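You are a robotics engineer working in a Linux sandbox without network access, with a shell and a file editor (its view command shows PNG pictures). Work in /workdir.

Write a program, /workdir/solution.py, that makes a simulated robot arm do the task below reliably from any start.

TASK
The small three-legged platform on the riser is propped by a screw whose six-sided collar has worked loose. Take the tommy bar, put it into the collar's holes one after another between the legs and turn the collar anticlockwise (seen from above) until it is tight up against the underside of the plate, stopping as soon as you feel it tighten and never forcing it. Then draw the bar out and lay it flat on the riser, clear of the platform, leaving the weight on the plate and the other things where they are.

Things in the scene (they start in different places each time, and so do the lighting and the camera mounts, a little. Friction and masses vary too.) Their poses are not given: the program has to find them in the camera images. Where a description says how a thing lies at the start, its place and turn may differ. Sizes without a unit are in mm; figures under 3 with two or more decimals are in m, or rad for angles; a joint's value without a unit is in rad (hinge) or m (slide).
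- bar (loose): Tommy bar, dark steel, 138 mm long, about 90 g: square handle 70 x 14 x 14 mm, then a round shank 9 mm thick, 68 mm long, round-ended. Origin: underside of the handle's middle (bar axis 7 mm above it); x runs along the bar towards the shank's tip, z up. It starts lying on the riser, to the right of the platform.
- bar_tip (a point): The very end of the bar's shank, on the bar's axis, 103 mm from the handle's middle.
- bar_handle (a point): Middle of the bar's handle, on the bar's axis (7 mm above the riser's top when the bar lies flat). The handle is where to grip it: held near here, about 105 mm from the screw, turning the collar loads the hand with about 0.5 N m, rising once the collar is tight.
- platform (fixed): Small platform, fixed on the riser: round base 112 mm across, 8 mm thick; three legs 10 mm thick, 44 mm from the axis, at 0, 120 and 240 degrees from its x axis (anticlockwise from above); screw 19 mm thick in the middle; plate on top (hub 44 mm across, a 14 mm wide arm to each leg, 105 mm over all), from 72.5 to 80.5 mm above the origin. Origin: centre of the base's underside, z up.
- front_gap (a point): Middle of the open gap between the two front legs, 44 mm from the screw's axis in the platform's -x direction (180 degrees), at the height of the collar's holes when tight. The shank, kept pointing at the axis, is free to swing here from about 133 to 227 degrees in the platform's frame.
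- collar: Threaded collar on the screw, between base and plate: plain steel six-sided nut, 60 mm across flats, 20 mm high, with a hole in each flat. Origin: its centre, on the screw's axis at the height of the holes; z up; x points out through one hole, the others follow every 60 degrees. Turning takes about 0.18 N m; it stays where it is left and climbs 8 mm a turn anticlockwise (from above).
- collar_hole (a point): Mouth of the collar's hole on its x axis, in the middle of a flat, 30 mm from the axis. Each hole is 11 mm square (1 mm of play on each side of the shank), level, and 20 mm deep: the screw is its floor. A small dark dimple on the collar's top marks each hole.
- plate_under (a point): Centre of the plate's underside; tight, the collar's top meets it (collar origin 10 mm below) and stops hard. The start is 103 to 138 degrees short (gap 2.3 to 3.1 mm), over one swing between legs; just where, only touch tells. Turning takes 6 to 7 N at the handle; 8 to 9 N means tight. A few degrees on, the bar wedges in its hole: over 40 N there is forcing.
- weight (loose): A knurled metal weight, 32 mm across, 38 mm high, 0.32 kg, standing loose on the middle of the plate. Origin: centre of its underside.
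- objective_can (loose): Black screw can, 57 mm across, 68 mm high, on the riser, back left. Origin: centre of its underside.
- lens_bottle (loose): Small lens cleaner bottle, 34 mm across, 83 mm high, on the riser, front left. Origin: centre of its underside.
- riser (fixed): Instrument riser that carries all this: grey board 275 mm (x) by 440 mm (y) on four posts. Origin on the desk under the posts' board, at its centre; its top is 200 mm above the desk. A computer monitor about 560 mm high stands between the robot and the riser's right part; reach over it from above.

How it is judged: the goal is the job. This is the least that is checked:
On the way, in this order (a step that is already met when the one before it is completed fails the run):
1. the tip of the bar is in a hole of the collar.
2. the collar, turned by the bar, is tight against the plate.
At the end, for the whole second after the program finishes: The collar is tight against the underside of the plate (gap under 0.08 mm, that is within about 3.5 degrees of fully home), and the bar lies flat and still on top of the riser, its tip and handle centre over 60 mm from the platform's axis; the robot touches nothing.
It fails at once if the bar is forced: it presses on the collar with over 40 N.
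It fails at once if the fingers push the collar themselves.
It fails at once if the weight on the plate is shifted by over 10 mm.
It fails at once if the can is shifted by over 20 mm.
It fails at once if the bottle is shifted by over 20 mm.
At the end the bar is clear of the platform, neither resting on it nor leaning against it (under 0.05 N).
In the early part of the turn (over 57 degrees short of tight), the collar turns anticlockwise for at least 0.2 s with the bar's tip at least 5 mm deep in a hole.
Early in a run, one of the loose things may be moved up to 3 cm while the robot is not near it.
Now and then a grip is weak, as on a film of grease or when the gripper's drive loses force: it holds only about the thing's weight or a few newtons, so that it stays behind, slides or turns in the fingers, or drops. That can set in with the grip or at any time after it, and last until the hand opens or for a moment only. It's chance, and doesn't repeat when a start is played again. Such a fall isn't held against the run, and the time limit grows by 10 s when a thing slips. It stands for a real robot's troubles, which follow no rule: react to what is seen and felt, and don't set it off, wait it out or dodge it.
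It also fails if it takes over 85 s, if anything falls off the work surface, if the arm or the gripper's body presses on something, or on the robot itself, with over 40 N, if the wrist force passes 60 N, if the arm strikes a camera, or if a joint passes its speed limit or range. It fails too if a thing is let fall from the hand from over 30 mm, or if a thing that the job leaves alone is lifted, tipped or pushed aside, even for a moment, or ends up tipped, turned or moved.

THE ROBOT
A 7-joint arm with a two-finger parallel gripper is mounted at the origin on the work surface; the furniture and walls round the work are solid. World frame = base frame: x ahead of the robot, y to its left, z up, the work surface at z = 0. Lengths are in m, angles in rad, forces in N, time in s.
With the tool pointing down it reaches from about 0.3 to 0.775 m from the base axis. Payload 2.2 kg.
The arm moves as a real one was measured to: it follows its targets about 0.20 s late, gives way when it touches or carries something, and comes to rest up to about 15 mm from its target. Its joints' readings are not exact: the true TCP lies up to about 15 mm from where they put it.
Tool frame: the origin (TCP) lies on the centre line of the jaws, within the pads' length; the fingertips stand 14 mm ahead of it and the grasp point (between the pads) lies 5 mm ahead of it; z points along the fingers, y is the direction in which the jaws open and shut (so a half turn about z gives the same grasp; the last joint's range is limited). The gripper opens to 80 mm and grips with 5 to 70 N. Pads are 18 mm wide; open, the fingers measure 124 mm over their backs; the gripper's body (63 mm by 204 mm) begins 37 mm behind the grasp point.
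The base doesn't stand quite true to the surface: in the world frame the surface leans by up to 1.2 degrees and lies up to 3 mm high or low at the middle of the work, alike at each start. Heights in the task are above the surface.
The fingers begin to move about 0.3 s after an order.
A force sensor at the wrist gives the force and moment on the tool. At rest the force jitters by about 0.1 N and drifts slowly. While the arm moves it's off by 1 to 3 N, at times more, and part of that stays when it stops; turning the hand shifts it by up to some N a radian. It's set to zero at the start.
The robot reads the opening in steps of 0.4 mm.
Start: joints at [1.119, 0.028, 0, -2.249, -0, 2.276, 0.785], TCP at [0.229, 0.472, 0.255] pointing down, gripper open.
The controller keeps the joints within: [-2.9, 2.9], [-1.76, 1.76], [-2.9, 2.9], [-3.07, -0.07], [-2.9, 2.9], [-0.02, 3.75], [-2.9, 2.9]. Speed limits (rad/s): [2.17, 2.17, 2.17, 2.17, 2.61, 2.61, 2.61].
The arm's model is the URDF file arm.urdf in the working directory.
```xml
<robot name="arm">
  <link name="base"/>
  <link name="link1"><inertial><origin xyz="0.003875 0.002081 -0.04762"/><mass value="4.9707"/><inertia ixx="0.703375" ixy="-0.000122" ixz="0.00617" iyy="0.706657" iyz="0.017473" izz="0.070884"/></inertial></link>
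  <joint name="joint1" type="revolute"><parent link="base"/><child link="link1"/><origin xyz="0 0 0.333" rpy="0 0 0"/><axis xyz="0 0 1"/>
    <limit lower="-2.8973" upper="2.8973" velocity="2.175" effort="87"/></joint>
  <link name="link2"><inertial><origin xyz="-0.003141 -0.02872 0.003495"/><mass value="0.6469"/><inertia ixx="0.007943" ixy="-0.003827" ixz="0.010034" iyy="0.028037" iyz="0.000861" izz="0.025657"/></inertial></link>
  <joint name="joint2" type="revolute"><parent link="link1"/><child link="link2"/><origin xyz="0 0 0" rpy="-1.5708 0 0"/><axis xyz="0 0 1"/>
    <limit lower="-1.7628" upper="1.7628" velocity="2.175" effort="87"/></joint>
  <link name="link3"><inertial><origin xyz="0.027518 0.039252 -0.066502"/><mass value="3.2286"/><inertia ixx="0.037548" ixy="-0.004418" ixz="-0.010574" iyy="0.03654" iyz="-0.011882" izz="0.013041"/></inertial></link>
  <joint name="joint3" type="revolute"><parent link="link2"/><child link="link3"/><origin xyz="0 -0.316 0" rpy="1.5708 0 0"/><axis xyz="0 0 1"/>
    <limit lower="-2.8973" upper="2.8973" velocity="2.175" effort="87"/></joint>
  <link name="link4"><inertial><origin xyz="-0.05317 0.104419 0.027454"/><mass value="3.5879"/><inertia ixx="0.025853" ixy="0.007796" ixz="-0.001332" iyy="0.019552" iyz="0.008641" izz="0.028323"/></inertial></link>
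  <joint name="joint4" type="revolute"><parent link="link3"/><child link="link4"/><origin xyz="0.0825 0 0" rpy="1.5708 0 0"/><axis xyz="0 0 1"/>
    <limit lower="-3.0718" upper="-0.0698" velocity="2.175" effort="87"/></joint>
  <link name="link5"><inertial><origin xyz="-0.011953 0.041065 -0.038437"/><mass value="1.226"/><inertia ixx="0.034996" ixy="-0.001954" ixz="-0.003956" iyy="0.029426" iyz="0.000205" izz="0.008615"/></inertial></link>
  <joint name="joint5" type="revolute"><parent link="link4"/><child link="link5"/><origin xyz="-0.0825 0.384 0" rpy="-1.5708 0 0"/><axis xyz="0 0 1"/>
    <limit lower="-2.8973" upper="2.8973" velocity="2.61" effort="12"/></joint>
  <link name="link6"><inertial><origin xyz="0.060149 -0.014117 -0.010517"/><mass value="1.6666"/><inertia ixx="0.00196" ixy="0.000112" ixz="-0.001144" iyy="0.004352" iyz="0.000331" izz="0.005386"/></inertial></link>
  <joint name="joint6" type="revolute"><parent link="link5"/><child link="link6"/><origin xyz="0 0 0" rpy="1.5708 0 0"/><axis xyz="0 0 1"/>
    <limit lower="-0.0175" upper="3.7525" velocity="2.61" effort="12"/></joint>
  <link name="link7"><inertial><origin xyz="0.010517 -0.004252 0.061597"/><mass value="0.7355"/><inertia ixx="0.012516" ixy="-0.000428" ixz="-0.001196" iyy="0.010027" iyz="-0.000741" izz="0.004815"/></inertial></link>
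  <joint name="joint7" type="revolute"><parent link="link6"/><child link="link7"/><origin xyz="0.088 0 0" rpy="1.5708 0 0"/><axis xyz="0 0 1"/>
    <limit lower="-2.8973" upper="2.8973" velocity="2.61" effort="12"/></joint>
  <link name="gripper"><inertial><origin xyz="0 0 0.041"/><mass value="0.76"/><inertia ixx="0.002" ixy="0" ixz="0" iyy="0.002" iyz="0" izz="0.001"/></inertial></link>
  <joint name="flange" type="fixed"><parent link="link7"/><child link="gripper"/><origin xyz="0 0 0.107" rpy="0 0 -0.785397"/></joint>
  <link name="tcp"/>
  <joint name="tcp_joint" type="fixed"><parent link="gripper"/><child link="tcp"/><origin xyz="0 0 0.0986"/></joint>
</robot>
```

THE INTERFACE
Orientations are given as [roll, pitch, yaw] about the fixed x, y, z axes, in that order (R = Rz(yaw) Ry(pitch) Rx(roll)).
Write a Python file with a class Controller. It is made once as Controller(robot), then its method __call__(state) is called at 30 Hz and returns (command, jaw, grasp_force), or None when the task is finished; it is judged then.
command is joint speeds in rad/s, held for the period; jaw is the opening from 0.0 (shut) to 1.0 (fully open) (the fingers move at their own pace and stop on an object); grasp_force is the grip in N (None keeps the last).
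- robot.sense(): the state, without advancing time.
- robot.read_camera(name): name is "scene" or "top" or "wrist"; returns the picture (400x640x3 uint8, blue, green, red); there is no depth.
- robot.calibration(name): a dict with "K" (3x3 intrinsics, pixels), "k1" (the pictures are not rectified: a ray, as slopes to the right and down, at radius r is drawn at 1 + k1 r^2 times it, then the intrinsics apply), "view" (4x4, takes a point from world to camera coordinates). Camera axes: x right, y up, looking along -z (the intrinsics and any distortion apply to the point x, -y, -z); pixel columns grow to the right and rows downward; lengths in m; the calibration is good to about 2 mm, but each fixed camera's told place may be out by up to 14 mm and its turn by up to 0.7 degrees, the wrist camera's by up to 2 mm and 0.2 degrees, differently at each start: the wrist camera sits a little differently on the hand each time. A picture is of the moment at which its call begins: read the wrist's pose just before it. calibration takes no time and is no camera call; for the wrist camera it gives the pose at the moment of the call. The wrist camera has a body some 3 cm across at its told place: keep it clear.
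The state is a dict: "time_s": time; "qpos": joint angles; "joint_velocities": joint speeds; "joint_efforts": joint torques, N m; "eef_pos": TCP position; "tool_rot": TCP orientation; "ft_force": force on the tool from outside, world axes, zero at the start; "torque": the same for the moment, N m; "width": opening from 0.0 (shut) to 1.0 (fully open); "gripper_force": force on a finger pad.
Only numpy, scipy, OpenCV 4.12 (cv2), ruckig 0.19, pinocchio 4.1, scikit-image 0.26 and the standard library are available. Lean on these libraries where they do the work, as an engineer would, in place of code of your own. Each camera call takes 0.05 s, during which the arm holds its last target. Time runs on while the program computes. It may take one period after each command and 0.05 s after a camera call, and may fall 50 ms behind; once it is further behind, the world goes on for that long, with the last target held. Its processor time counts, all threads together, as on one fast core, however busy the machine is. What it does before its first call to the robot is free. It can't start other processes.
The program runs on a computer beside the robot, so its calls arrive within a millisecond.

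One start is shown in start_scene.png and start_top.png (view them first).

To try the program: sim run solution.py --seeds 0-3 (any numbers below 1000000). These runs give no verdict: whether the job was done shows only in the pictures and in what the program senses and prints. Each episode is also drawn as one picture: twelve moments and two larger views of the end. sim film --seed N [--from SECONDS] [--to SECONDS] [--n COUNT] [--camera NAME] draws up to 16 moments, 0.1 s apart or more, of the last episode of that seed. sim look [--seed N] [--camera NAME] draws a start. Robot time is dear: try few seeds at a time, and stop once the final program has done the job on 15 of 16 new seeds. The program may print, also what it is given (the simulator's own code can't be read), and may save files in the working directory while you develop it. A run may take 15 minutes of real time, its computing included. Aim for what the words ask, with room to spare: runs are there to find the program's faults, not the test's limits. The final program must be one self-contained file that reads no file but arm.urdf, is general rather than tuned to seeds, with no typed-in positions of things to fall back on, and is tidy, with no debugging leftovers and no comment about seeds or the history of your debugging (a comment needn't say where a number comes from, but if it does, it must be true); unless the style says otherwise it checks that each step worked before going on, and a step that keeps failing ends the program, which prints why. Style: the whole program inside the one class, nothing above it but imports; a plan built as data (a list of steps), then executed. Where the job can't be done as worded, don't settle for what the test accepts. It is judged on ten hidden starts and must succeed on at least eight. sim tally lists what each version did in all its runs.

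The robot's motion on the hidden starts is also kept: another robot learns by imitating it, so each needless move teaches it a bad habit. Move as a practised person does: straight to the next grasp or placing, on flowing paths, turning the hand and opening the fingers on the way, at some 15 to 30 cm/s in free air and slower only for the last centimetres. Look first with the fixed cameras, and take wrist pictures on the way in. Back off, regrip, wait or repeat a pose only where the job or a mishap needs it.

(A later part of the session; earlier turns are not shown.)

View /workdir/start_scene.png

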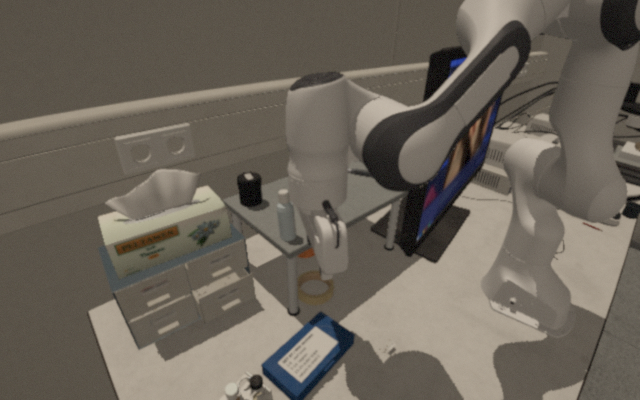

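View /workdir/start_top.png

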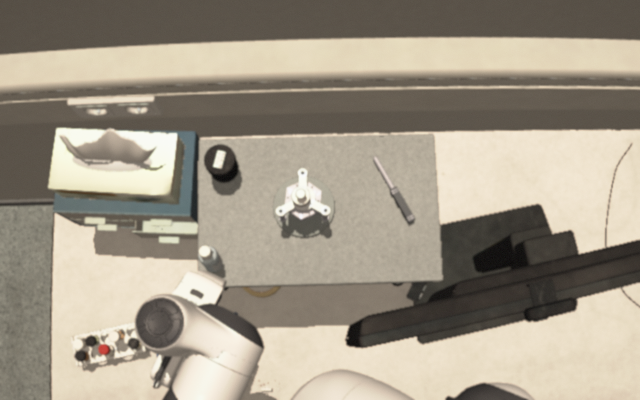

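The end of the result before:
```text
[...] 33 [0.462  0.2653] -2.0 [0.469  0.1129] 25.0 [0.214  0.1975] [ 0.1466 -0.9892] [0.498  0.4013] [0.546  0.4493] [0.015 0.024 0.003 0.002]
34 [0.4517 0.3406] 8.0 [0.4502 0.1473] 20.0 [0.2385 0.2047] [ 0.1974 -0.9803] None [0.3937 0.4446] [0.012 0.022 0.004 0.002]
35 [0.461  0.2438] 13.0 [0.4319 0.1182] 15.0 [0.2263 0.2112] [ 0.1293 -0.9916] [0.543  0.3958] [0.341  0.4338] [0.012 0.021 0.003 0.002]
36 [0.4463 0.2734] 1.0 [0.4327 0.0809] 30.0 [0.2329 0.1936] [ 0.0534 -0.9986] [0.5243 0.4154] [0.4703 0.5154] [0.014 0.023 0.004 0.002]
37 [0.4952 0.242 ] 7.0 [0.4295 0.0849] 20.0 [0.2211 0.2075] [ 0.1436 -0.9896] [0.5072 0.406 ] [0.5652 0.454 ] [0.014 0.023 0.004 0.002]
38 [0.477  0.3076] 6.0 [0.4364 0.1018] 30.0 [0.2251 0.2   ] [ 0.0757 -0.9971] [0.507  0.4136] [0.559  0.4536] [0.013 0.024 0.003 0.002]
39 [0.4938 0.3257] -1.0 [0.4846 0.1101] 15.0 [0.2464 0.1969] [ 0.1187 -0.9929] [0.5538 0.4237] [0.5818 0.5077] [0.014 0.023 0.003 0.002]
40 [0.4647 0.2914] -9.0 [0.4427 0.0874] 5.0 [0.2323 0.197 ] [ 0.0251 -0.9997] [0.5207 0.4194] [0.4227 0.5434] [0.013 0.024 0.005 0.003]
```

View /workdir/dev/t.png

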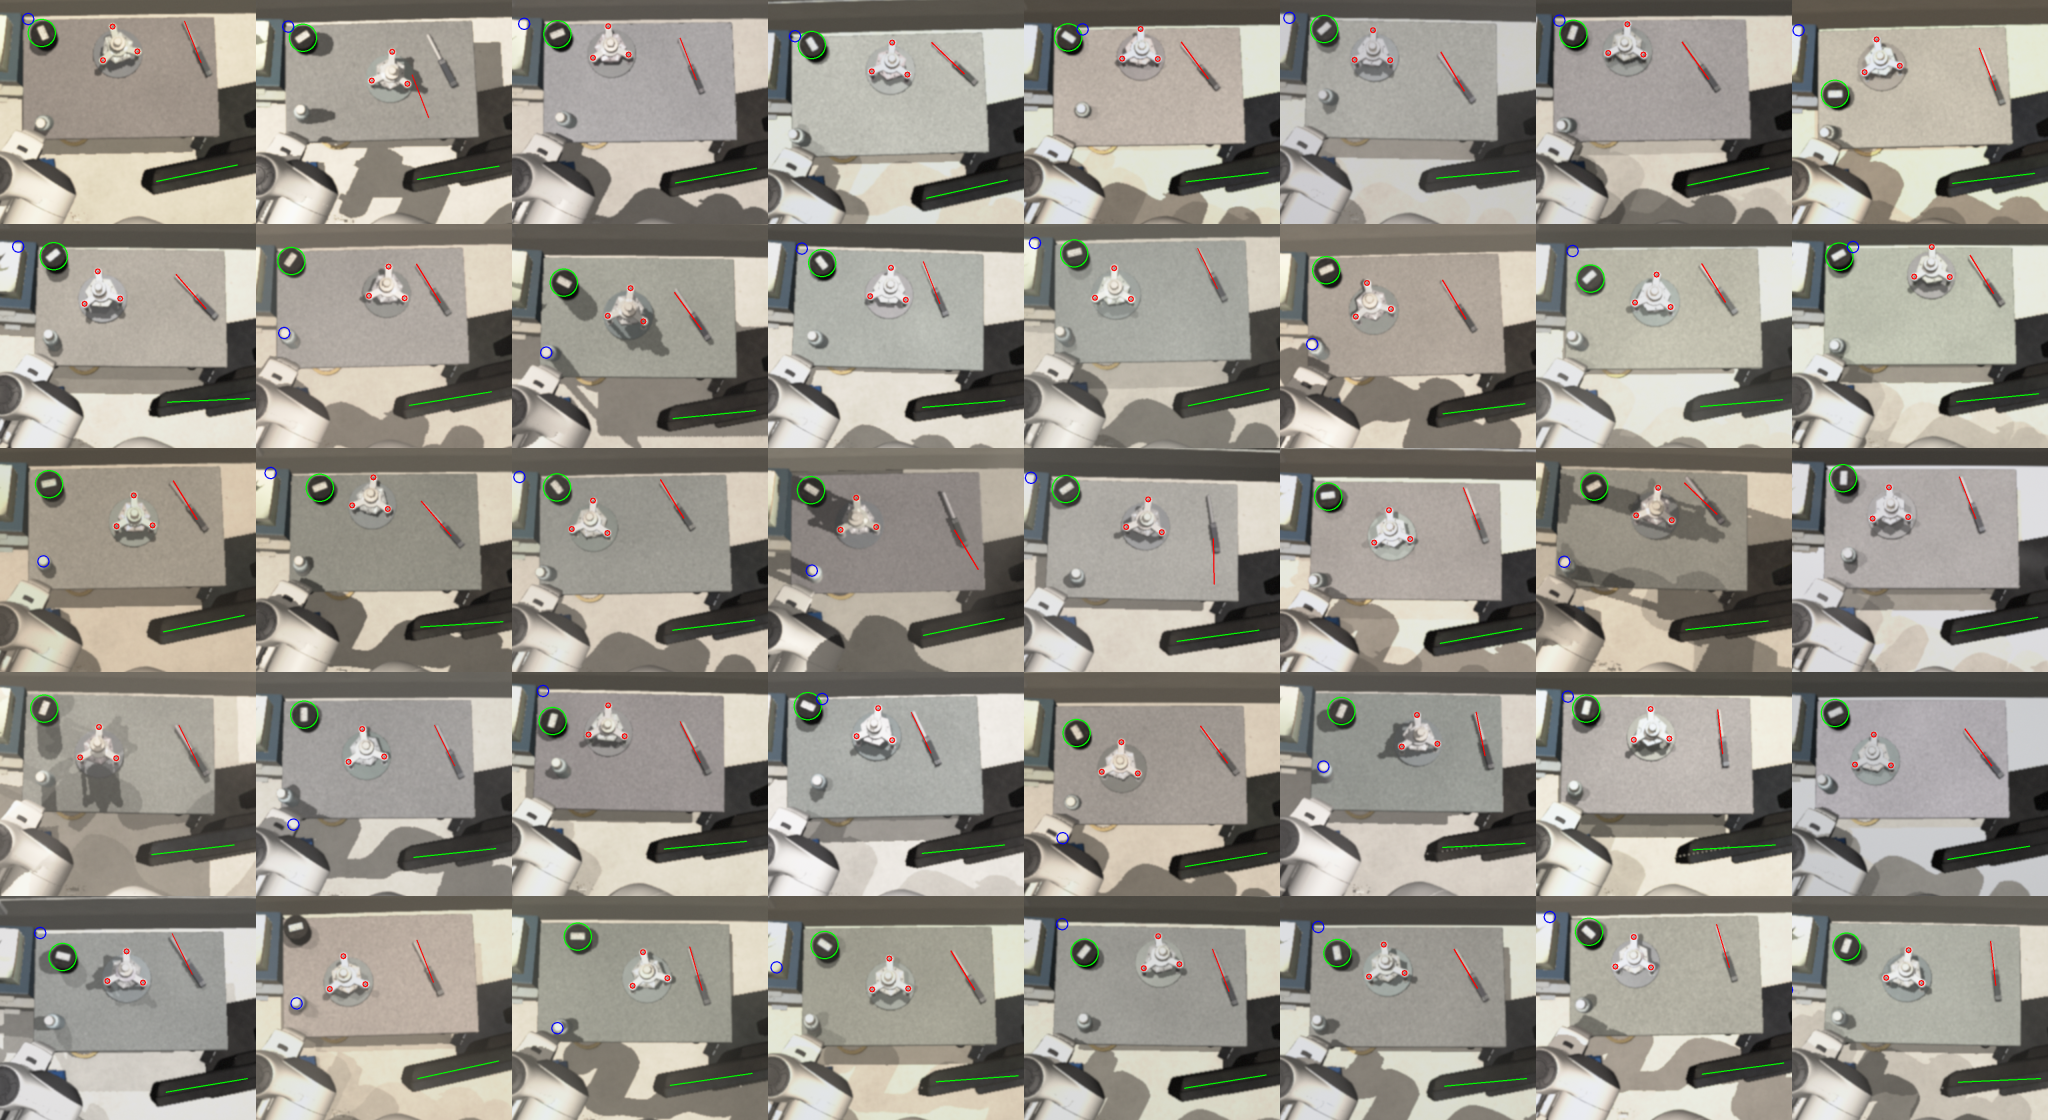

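```bash
cd /workdir; python - <<'E'
s=open('solution.py').read()
a=s.index("    def _find_bar(");b=s.index("    def _find_monitor(")
s=s[:a]+'''    def _find_bar(self, view, centre, half, headings):
        """The bar lying level at the height of centre, as a dark strip that a thin line continues.

        Returns the middle of the handle and the heading of the shank, which is one of headings or its opposite.
        """
        step, best = 0.002, (0.3, None)

        def at(image, along, across=0.0):
            return np.roll(image, (-round(across / step), -round(along / step)), (0, 1))

        for heading in headings:
            image, seen, to_work = self._plan_view(view, centre, (half + 0.09, half + 0.02), step, heading)
            patch = cv2.blur(image, (11, 5))
            valley = np.minimum(at(patch, 0, 0.014), at(patch, 0, -0.014)) - patch
            parts = np.array([at(valley, along) for along in (-0.024, 0, 0.024)])
            ends = np.minimum(at(patch, 0.046), at(patch, -0.046)) - cv2.blur(image, (33, 5))
            handle = (parts.min(axis=0) + parts.mean(axis=0) + ends) / 3
            slope = cv2.Sobel(cv2.blur(image, (13, 1)), -1, 0, 1, ksize=1)
            line = np.minimum(cv2.blur(np.clip(slope, 0, 0.15), (1, 7)), cv2.blur(np.clip(-slope, 0, 0.15), (1, 7)))
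            for way in (1, -1):
                shank = np.minimum(at(line, way * 0.054), at(line, way * 0.086))
                score = ((handle + 8 * shank) * (handle > 0.1) * (seen > 0))[10:-10, 45:-45]
                row, col = np.unravel_index(score.argmax(), score.shape)
                if score[row, col] > best[0]:
                    best = score[row, col], (to_work(col + 45, row + 10), self._wrap(heading + np.pi * (way < 0)))
        self.dbg = best[0]
        return best[1]

'''+s[b:]
a=s.index("    def _find_bottle(");b=s.index("    @staticmethod\n    def _under")
s=s[:a]+'''    def _find_caps(self, view, near, half):
        """Places that look like the bottle's white cap, the likeliest first."""
        image, _, to_work = self._plan_view(view, np.r_[near[:2], self.RISER_TOP + 0.083], half + 0.014, 0.002)
        image = cv2.GaussianBlur(image, (0, 0), 1.5)
        sides = [np.roll(image, by, (0, 1)) + np.roll(image, np.negative(by), (0, 1))
                 for by in ((7, 0), (5, 5), (0, 7), (5, -5))]
        peak = (image - np.max(sides, axis=0) / 2)[7:-7, 7:-7]
        bright = image[7:-7, 7:-7] > np.median(image) + 0.1
        rows, cols = np.nonzero((peak == cv2.dilate(peak, np.ones((15, 15)))) & (peak > 0.08) & bright)
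        return to_work(cols + 7, rows + 7)[np.argsort(-peak[rows, cols]), :2]

'''+s[b:]
s=s.replace("way = -np.array([slope, 1])","way = -np.array([slope, 1])").replace("face[:, 1] < left - 0.015","face[:, 1] < left - 0.025")
open('solution.py','w').write(s)
s=open('dev/t1.py').read()
s=s.replace("h=c._shank_end(v,*b);","h=b[1];").replace("bo=c._find_bottle(v,near,.13,[(p[:2],.065)]+([(can,.035)] if can is not None else []))","bo=[x for x in c._find_caps(v,p[:2]+[-.11,.11],.1) if np.linalg.norm(x-p[:2])>.075]").replace("if bo is not None: cv2.circle(im,P([*bo","for x in bo: cv2.circle(im,P([*x").replace(",can,bo,",",can,len(bo),round(c.dbg,2),")
open('dev/t1.py','w').write(s)
E
python -m dev.t1
```

View /workdir/dev/t.png

```text
1 [0.5262 0.2823] 14.0 [0.5071 0.0912] 25.0 [0.2402 0.2144] [ 0.1878 -0.9822] [0.5602 0.4483] 4 0.82 [0.022 0.036 0.003 0.002]
2 [0.4695 0.2467] -5.0 [0.4795 0.1094] 30.0 [0.2449 0.2054] [ 0.1409 -0.99  ] [0.5495 0.4367] 9 0.83 [0.014 0.037 0.003 0.002]
3 [0.5261 0.3247] 5.0 [0.4658 0.132 ] 25.0 [0.238  0.2018] [ 0.1597 -0.9872] [0.5581 0.4407] 5 0.76 [0.014 0.036 0.003 0.001]
4 [0.4898 0.272 ] -5.0 [0.4784 0.1033] 45.0 [0.2107 0.2107] [ 0.1986 -0.9801] [0.5338 0.444 ] 1 0.84 [0.014 0.036 0.003 0.001]
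5 [0.5202 0.2851] -1.0 [0.4671 0.131 ] 40.0 [0.2406 0.2043] [ 0.0894 -0.996 ] [0.5502 0.4431] 3 0.83 [0.015 0.036 0.003 0.001]
6 [0.5177 0.3359] -1.0 [0.4417 0.1319] 35.0 [0.2465 0.2139] [ 0.0695 -0.9976] [0.5697 0.4439] 5 0.78 [0.013 0.036 0.003 0.001]
7 [0.531  0.3408] -3.0 [0.4689 0.1588] 35.0 [0.2334 0.2226] [ 0.1954 -0.9807] [0.559  0.4588] 3 0.83 [0.015 0.036 0.003 0.002]
8 [0.4978 0.3451] 11.0 [0.4399 0.0845] 20.0 [0.2376 0.2066] [ 0.1025 -0.9947] [0.4258 0.4431] 7 0.93 [0.015 0.038 0.003 0.001]
9 [0.48   0.3182] 8.0 [0.4574 0.0844] 45.0 [0.2472 0.1949] [ 0.0188 -0.9998] [0.562  0.4222] 5 0.9 [0.015 0.038 0.003 0.001]
10 [0.4897 0.253 ] -4.0 [0.47   0.1325] 35.0 [0.2416 0.2195] [ 0.1438 -0.9896] [0.5517 0.463 ] 1 0.75 [0.014 0.038 0.003 0.001]
11 [0.4431 0.2872] -9.0 [0.4078 0.1192] 35.0 [0.2179 0.206 ] [ 0.0745 -0.9972] [0.5031 0.4252] 10 0.76 [0.015 0.039 0.003 0.002]
12 [0.4873 0.2752] -6.0 [0.4685 0.1592] 25.0 [0.2376 0.2178] [ 0.0662 -0.9978] [0.5473 0.4212] 6 0.82 [0.014 0.039 0.003 0.001]
13 [0.4864 0.3424] -2.0 [0.5002 0.1093] 25.0 [0.24   0.2004] [ 0.1859 -0.9826] [0.5684 0.4304] 5 0.7 [0.013 0.037 0.003 0.001]
14 [0.4547 0.3381] 12.0 [0.4321 0.1276] 35.0 [0.2262 0.2025] [ 0.1   -0.995] [0.5307 0.4381] 9 0.86 [0.015 0.036 0.003 0.001]
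15 [0.4721 0.2812] -7.0 [0.4678 0.1177] 35.0 [0.2389 0.1998] [ 0.0639 -0.998 ] [0.5121 0.4192] 6 0.82 [0.012 0.038 0.003 0.001]
16 [0.5331 0.2342] -1.0 [0.4895 0.0921] 35.0 [0.2477 0.2   ] [ 0.0753 -0.9972] [0.5611 0.4362] 2 0.99 [0.014 0.037 0.003 0.001]
17 [0.4792 0.2467] 1.0 [0.4856 0.103 ] 35.0 [0.2359 0.2024] [ 0.1866 -0.9824] [0.5532 0.4327] 4 0.76 [0.012 0.036 0.003 0.002]
18 [0.5192 0.2875] -6.0 [0.448  0.1052] 40.0 [0.2453 0.1994] [ 0.045 -0.999] [0.5452 0.3995] 6 0.74 [0.014 0.035 0.003 0.001]
19 [0.4678 0.365 ] -6.0 [0.4855 0.1583] 30.0 [0.2396 0.2066] [ 0.1028 -0.9947] [0.5458 0.441 ] 8 0.75 [0.014 0.037 0.003 0.001]
20 [0.4738 0.3418] 5.0 [0.4589 0.1266] 20.0 [0.2298 0.2165] [ 0.1918 -0.9814] [0.5398 0.4458] 12 0.7 [0.012 0.042 0.003 0.001]
21 [0.4707 0.274 ] -8.0 [0.4399 0.119 ] 10.0 [0.2198 0.2209] [ 0.1158 -0.9933] [0.5427 0.448 ] 4 0.91 [0.014 0.034 0.003 0.001]
22 [0.4471 0.2961] 6.0 [0.4547 0.0954] 15.0 [0.2154 0.2079] [ 0.1633 -0.9866] [0.5251 0.4341] 9 0.72 [0.014 0.034 0.003 0.001]
23 [0.4961 0.2786] -8.0 [0.5028 0.1448] 35.0 [0.2393 0.2265] [ 0.0973 -0.9953] [0.5481 0.4126] 11 0.75 [0.014 0.035 0.003 0.001]
24 [0.4966 0.3244] 3.0 [0.485  0.1295] 20.0 [0.2363 0.1998] [ 0.1592 -0.9872] [0.5666 0.4284] 6 0.79 [0.013 0.034 0.003 0.001]
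25 [0.4622 0.323 ] -1.0 [0.4361 0.1003] 30.0 [0.2388 0.2226] [ 0.1018 -0.9948] [0.5522 0.443 ] 9 0.77 [0.011 0.035 0.003 0.001]
26 [0.4587 0.3004] 8.0 [0.4358 0.0987] 25.0 [0.234  0.2122] [ 0.0861 -0.9963] [0.5387 0.4344] 5 0.68 [0.012 0.036 0.003 0.001]
27 [0.5101 0.3305] -3.0 [0.4422 0.121 ] 25.0 [0.2489 0.222 ] [ 0.0762 -0.9971] [0.5241 0.4505] 11 0.85 [0.014 0.037 0.003 0.001]
28 [0.5038 0.3034] -7.0 [0.4633 0.1773] 25.0 [0.2414 0.2181] [ 0.0803 -0.9968] [0.5578 0.4534] 5 0.87 [0.014 0.036 0.003 0.001]
29 [0.43   0.3275] -3.0 [0.4402 0.0856] 40.0 [0.217  0.2056] [ 0.15   -0.9887] [0.498  0.4235] 6 0.77 [0.014 0.037 0.003 0.001]
30 [0.4891 0.2374] 4.0 [0.4572 0.084 ] 15.0 [0.252  0.2031] [ 0.0296 -0.9996] [0.5471 0.4054] 3 0.9 [0.014 0.036 0.003 0.001]
31 [0.5019 0.2876] 2.0 [0.4642 0.1263] 5.0 [0.2476 0.2133] [ 0.0416 -0.9991] [0.5519 0.4296] 6 0.83 [0.014 0.034 0.003 0.001]
32 [0.4464 0.3592] -1.0 [0.4321 0.0967] 40.0 [0.2299 0.2155] [ 0.1436 -0.9896] [0.5424 0.4452] 4 0.82 [0.014 0.034 0.003 0.001]
33 [0.462  0.2653] -2.0 [0.4692 0.1099] 35.0 [0.2142 0.1975] [ 0.145  -0.9894] [0.498  0.4013] 7 0.8 [0.014 0.035 0.003 0.001]
34 [0.4517 0.3406] 8.0 [0.4514 0.1472] 25.0 [0.2383 0.2047] [ 0.199 -0.98 ] None 6 0.68 [0.012 0.036 0.003 0.001]
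35 [0.461  0.2438] 13.0 [0.43   0.1177] 15.0 [0.2266 0.2111] [ 0.1271 -0.9919] [0.543  0.3958] 7 0.66 [0.015 0.038 0.003 0.001]
36 [0.4463 0.2734] 1.0 [0.4327 0.0809] 30.0 [0.2335 0.1935] [ 0.0479 -0.9988] [0.5243 0.4154] 7 0.83 [0.014 0.038 0.003 0.001]
37 [0.4952 0.242 ] 7.0 [0.4301 0.083 ] 20.0 [0.221  0.2075] [ 0.1444 -0.9895] [0.5072 0.406 ] 5 0.79 [0.015 0.039 0.003 0.002]
38 [0.477  0.3076] 6.0 [0.4357 0.0991] 30.0 [0.2256 0.1999] [ 0.0709 -0.9975] [0.507  0.4136] 8 0.74 [0.013 0.037 0.003 0.001]
39 [0.4938 0.3257] -1.0 [0.4832 0.1076] 15.0 [0.2466 0.1969] [ 0.1174 -0.9931] [0.5538 0.4237] 7 0.76 [0.015 0.036 0.003 0.001]
40 [0.4647 0.2914] -9.0 [0.4427 0.0874] 5.0 [0.233  0.1969] [ 0.0184 -0.9998] [0.5207 0.4194] 7 0.71 [0.012 0.035 0.003 0.001]
```

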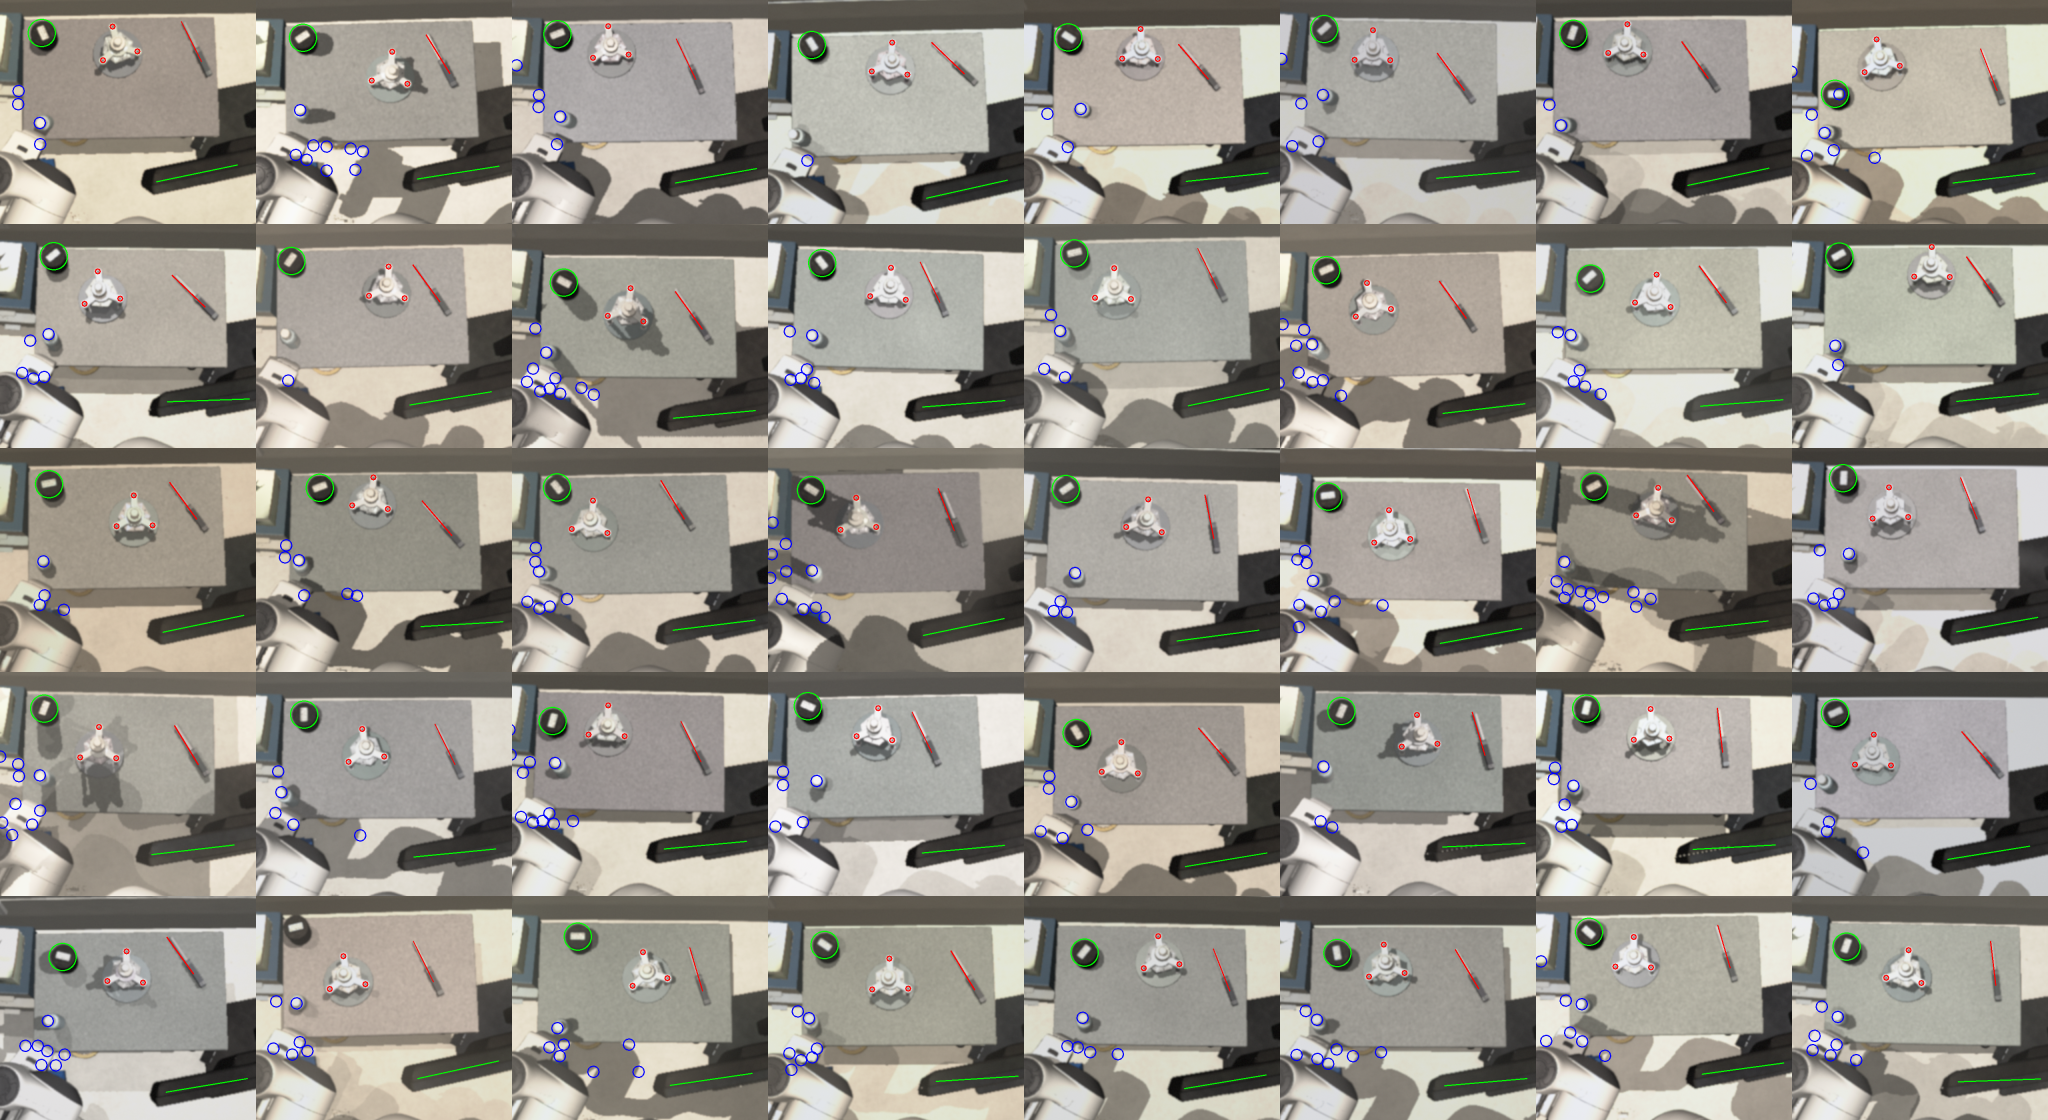

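```bash
cd /workdir; python - <<'E'
s=open('solution.py').read()
a=s.index("    def _find_caps(");b=s.index("    @staticmethod\n    def _under")
s=s[:a]+'''    def _find_bottle(self, view, near, half, others):
        """The bottle, by its round white cap, away from the other things' places."""
        step = 0.001
        image, _, to_work = self._plan_view(view, np.r_[near[:2], self.RISER_TOP + 0.083], half + 0.014, step)
        radius = np.hypot(*np.mgrid[-14:15, -14:15]) * step
        cap = np.float32(np.clip((0.012 - radius) / 0.004, 0, 1))
        match = cv2.matchTemplate(image, cap, cv2.TM_CCOEFF_NORMED, mask=np.float32(radius < 0.0135))
        places = to_work(*np.indices(match.shape)[::-1] + 14)[..., :2]
        match[~(image[14:-14, 14:-14] > np.median(image) + 0.1) | ~np.isfinite(match)] = 0
        for place in others:
            match[np.linalg.norm(places - place, axis=-1) < 0.035] = 0
        self.dbg = match.max()
        return places.reshape(-1, 2)[match.argmax()] if match.max() > 0.4 else None

'''+s[b:]
open('solution.py','w').write(s)
s=open('dev/t1.py').read()
s=s.replace("bo=[x for x in c._find_caps(v,p[:2]+[-.11,.11],.1) if np.linalg.norm(x-p[:2])>.075]","bo=[c._find_bottle(v,p[:2]+[-.09,.13],.1,[p[:2]+.03*c._ahead(yaw+k*2.094)[:2] for k in range(3)]+([can] if can is not None else []))];bo=[x for x in bo if x is not None]").replace("print(s,p[:2],np.degrees(yaw).round(),b[0][:2],np.degrees(h).round(),*mo,can,len(bo),","print(s,bo,")
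open('dev/t1.py','w').write(s)
E
python -m dev.t1
```

View /workdir/dev/t.png

```text
1 [array([0.3622, 0.4453])] 0.9 [0.03  0.04  0.003 0.014]
2 [array([0.3905, 0.4387])] 0.83 [0.016 0.038 0.004 0.013]
3 [array([0.3741, 0.4307])] 0.91 [0.016 0.039 0.003 0.013]
4 [array([0.3378, 0.479 ])] 0.57 [0.015 0.038 0.003 0.017]
5 [array([0.3932, 0.4101])] 0.9 [0.017 0.04  0.003 0.013]
6 [array([0.4227, 0.4439])] 0.8 [0.016 0.038 0.003 0.013]
7 [array([0.357 , 0.4788])] 0.89 [0.014 0.038 0.003 0.013]
8 [array([0.3418, 0.4631])] 0.85 [0.014 0.036 0.003 0.013]
9 [array([0.39  , 0.4302])] 0.86 [0.015 0.037 0.003 0.013]
10 [array([0.3907, 0.47  ])] 0.96 [0.015 0.039 0.003 0.014]
11 [array([0.3511, 0.4592])] 0.88 [0.016 0.038 0.003 0.013]
12 [array([0.3863, 0.4392])] 0.89 [0.015 0.038 0.004 0.013]
13 [array([0.3954, 0.4564])] 0.93 [0.014 0.039 0.003 0.013]
14 [array([0.3647, 0.4631])] 0.88 [0.015 0.037 0.003 0.013]
15 [array([0.3861, 0.4562])] 0.91 [0.012 0.038 0.003 0.013]
16 [array([0.3661, 0.4422])] 0.85 [0.015 0.039 0.003 0.014]
17 [array([0.3842, 0.4407])] 0.92 [0.013 0.039 0.003 0.013]
18 [array([0.3832, 0.4415])] 0.91 [0.016 0.04  0.003 0.013]
19 [array([0.3588, 0.473 ])] 0.74 [0.017 0.041 0.003 0.014]
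20 [array([0.3638, 0.4328])] 0.73 [0.015 0.038 0.003 0.013]
21 [array([0.3577, 0.42  ])] 0.88 [0.016 0.037 0.003 0.013]
22 [array([0.3421, 0.4621])] 0.69 [0.015 0.038 0.003 0.013]
23 [array([0.3801, 0.4696])] 0.92 [0.015 0.037 0.003 0.012]
24 [array([0.4006, 0.4154])] 0.88 [0.015 0.037 0.003 0.013]
25 [array([0.4002, 0.447 ])] 0.89 [0.011 0.037 0.003 0.013]
26 [array([0.3017, 0.4504])] 0.75 [0.015 0.04  0.003 0.014]
27 [array([0.4311, 0.4385])] 0.93 [0.016 0.038 0.003 0.013]
28 [array([0.3938, 0.4284])] 0.92 [0.016 0.037 0.003 0.014]
29 [array([0.347 , 0.4325])] 0.95 [0.016 0.038 0.003 0.013]
30 [array([0.4221, 0.4384])] 0.91 [0.015 0.038 0.003 0.013]
31 [array([0.3829, 0.4516])] 0.88 [0.016 0.04  0.003 0.014]
32 [array([0.3954, 0.4702])] 0.78 [0.018 0.038 0.004 0.013]
33 [array([0.358 , 0.4273])] 0.84 [0.016 0.037 0.004 0.013]
34 [array([0.3987, 0.4476])] 0.9 [0.012 0.037 0.003 0.011]
35 [array([0.345 , 0.4338])] 0.92 [0.012 0.037 0.003 0.013]
36 [array([0.3633, 0.4434])] 0.89 [0.014 0.036 0.003 0.013]
37 [array([0.3642, 0.407 ])] 0.88 [0.016 0.038 0.003 0.013]
38 [array([0.361 , 0.4536])] 0.85 [0.014 0.036 0.003 0.012]
39 [array([0.3918, 0.4387])] 0.9 [0.016 0.038 0.003 0.013]
40 [array([0.3677, 0.4364])] 0.91 [0.015 0.046 0.004 0.014]
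```

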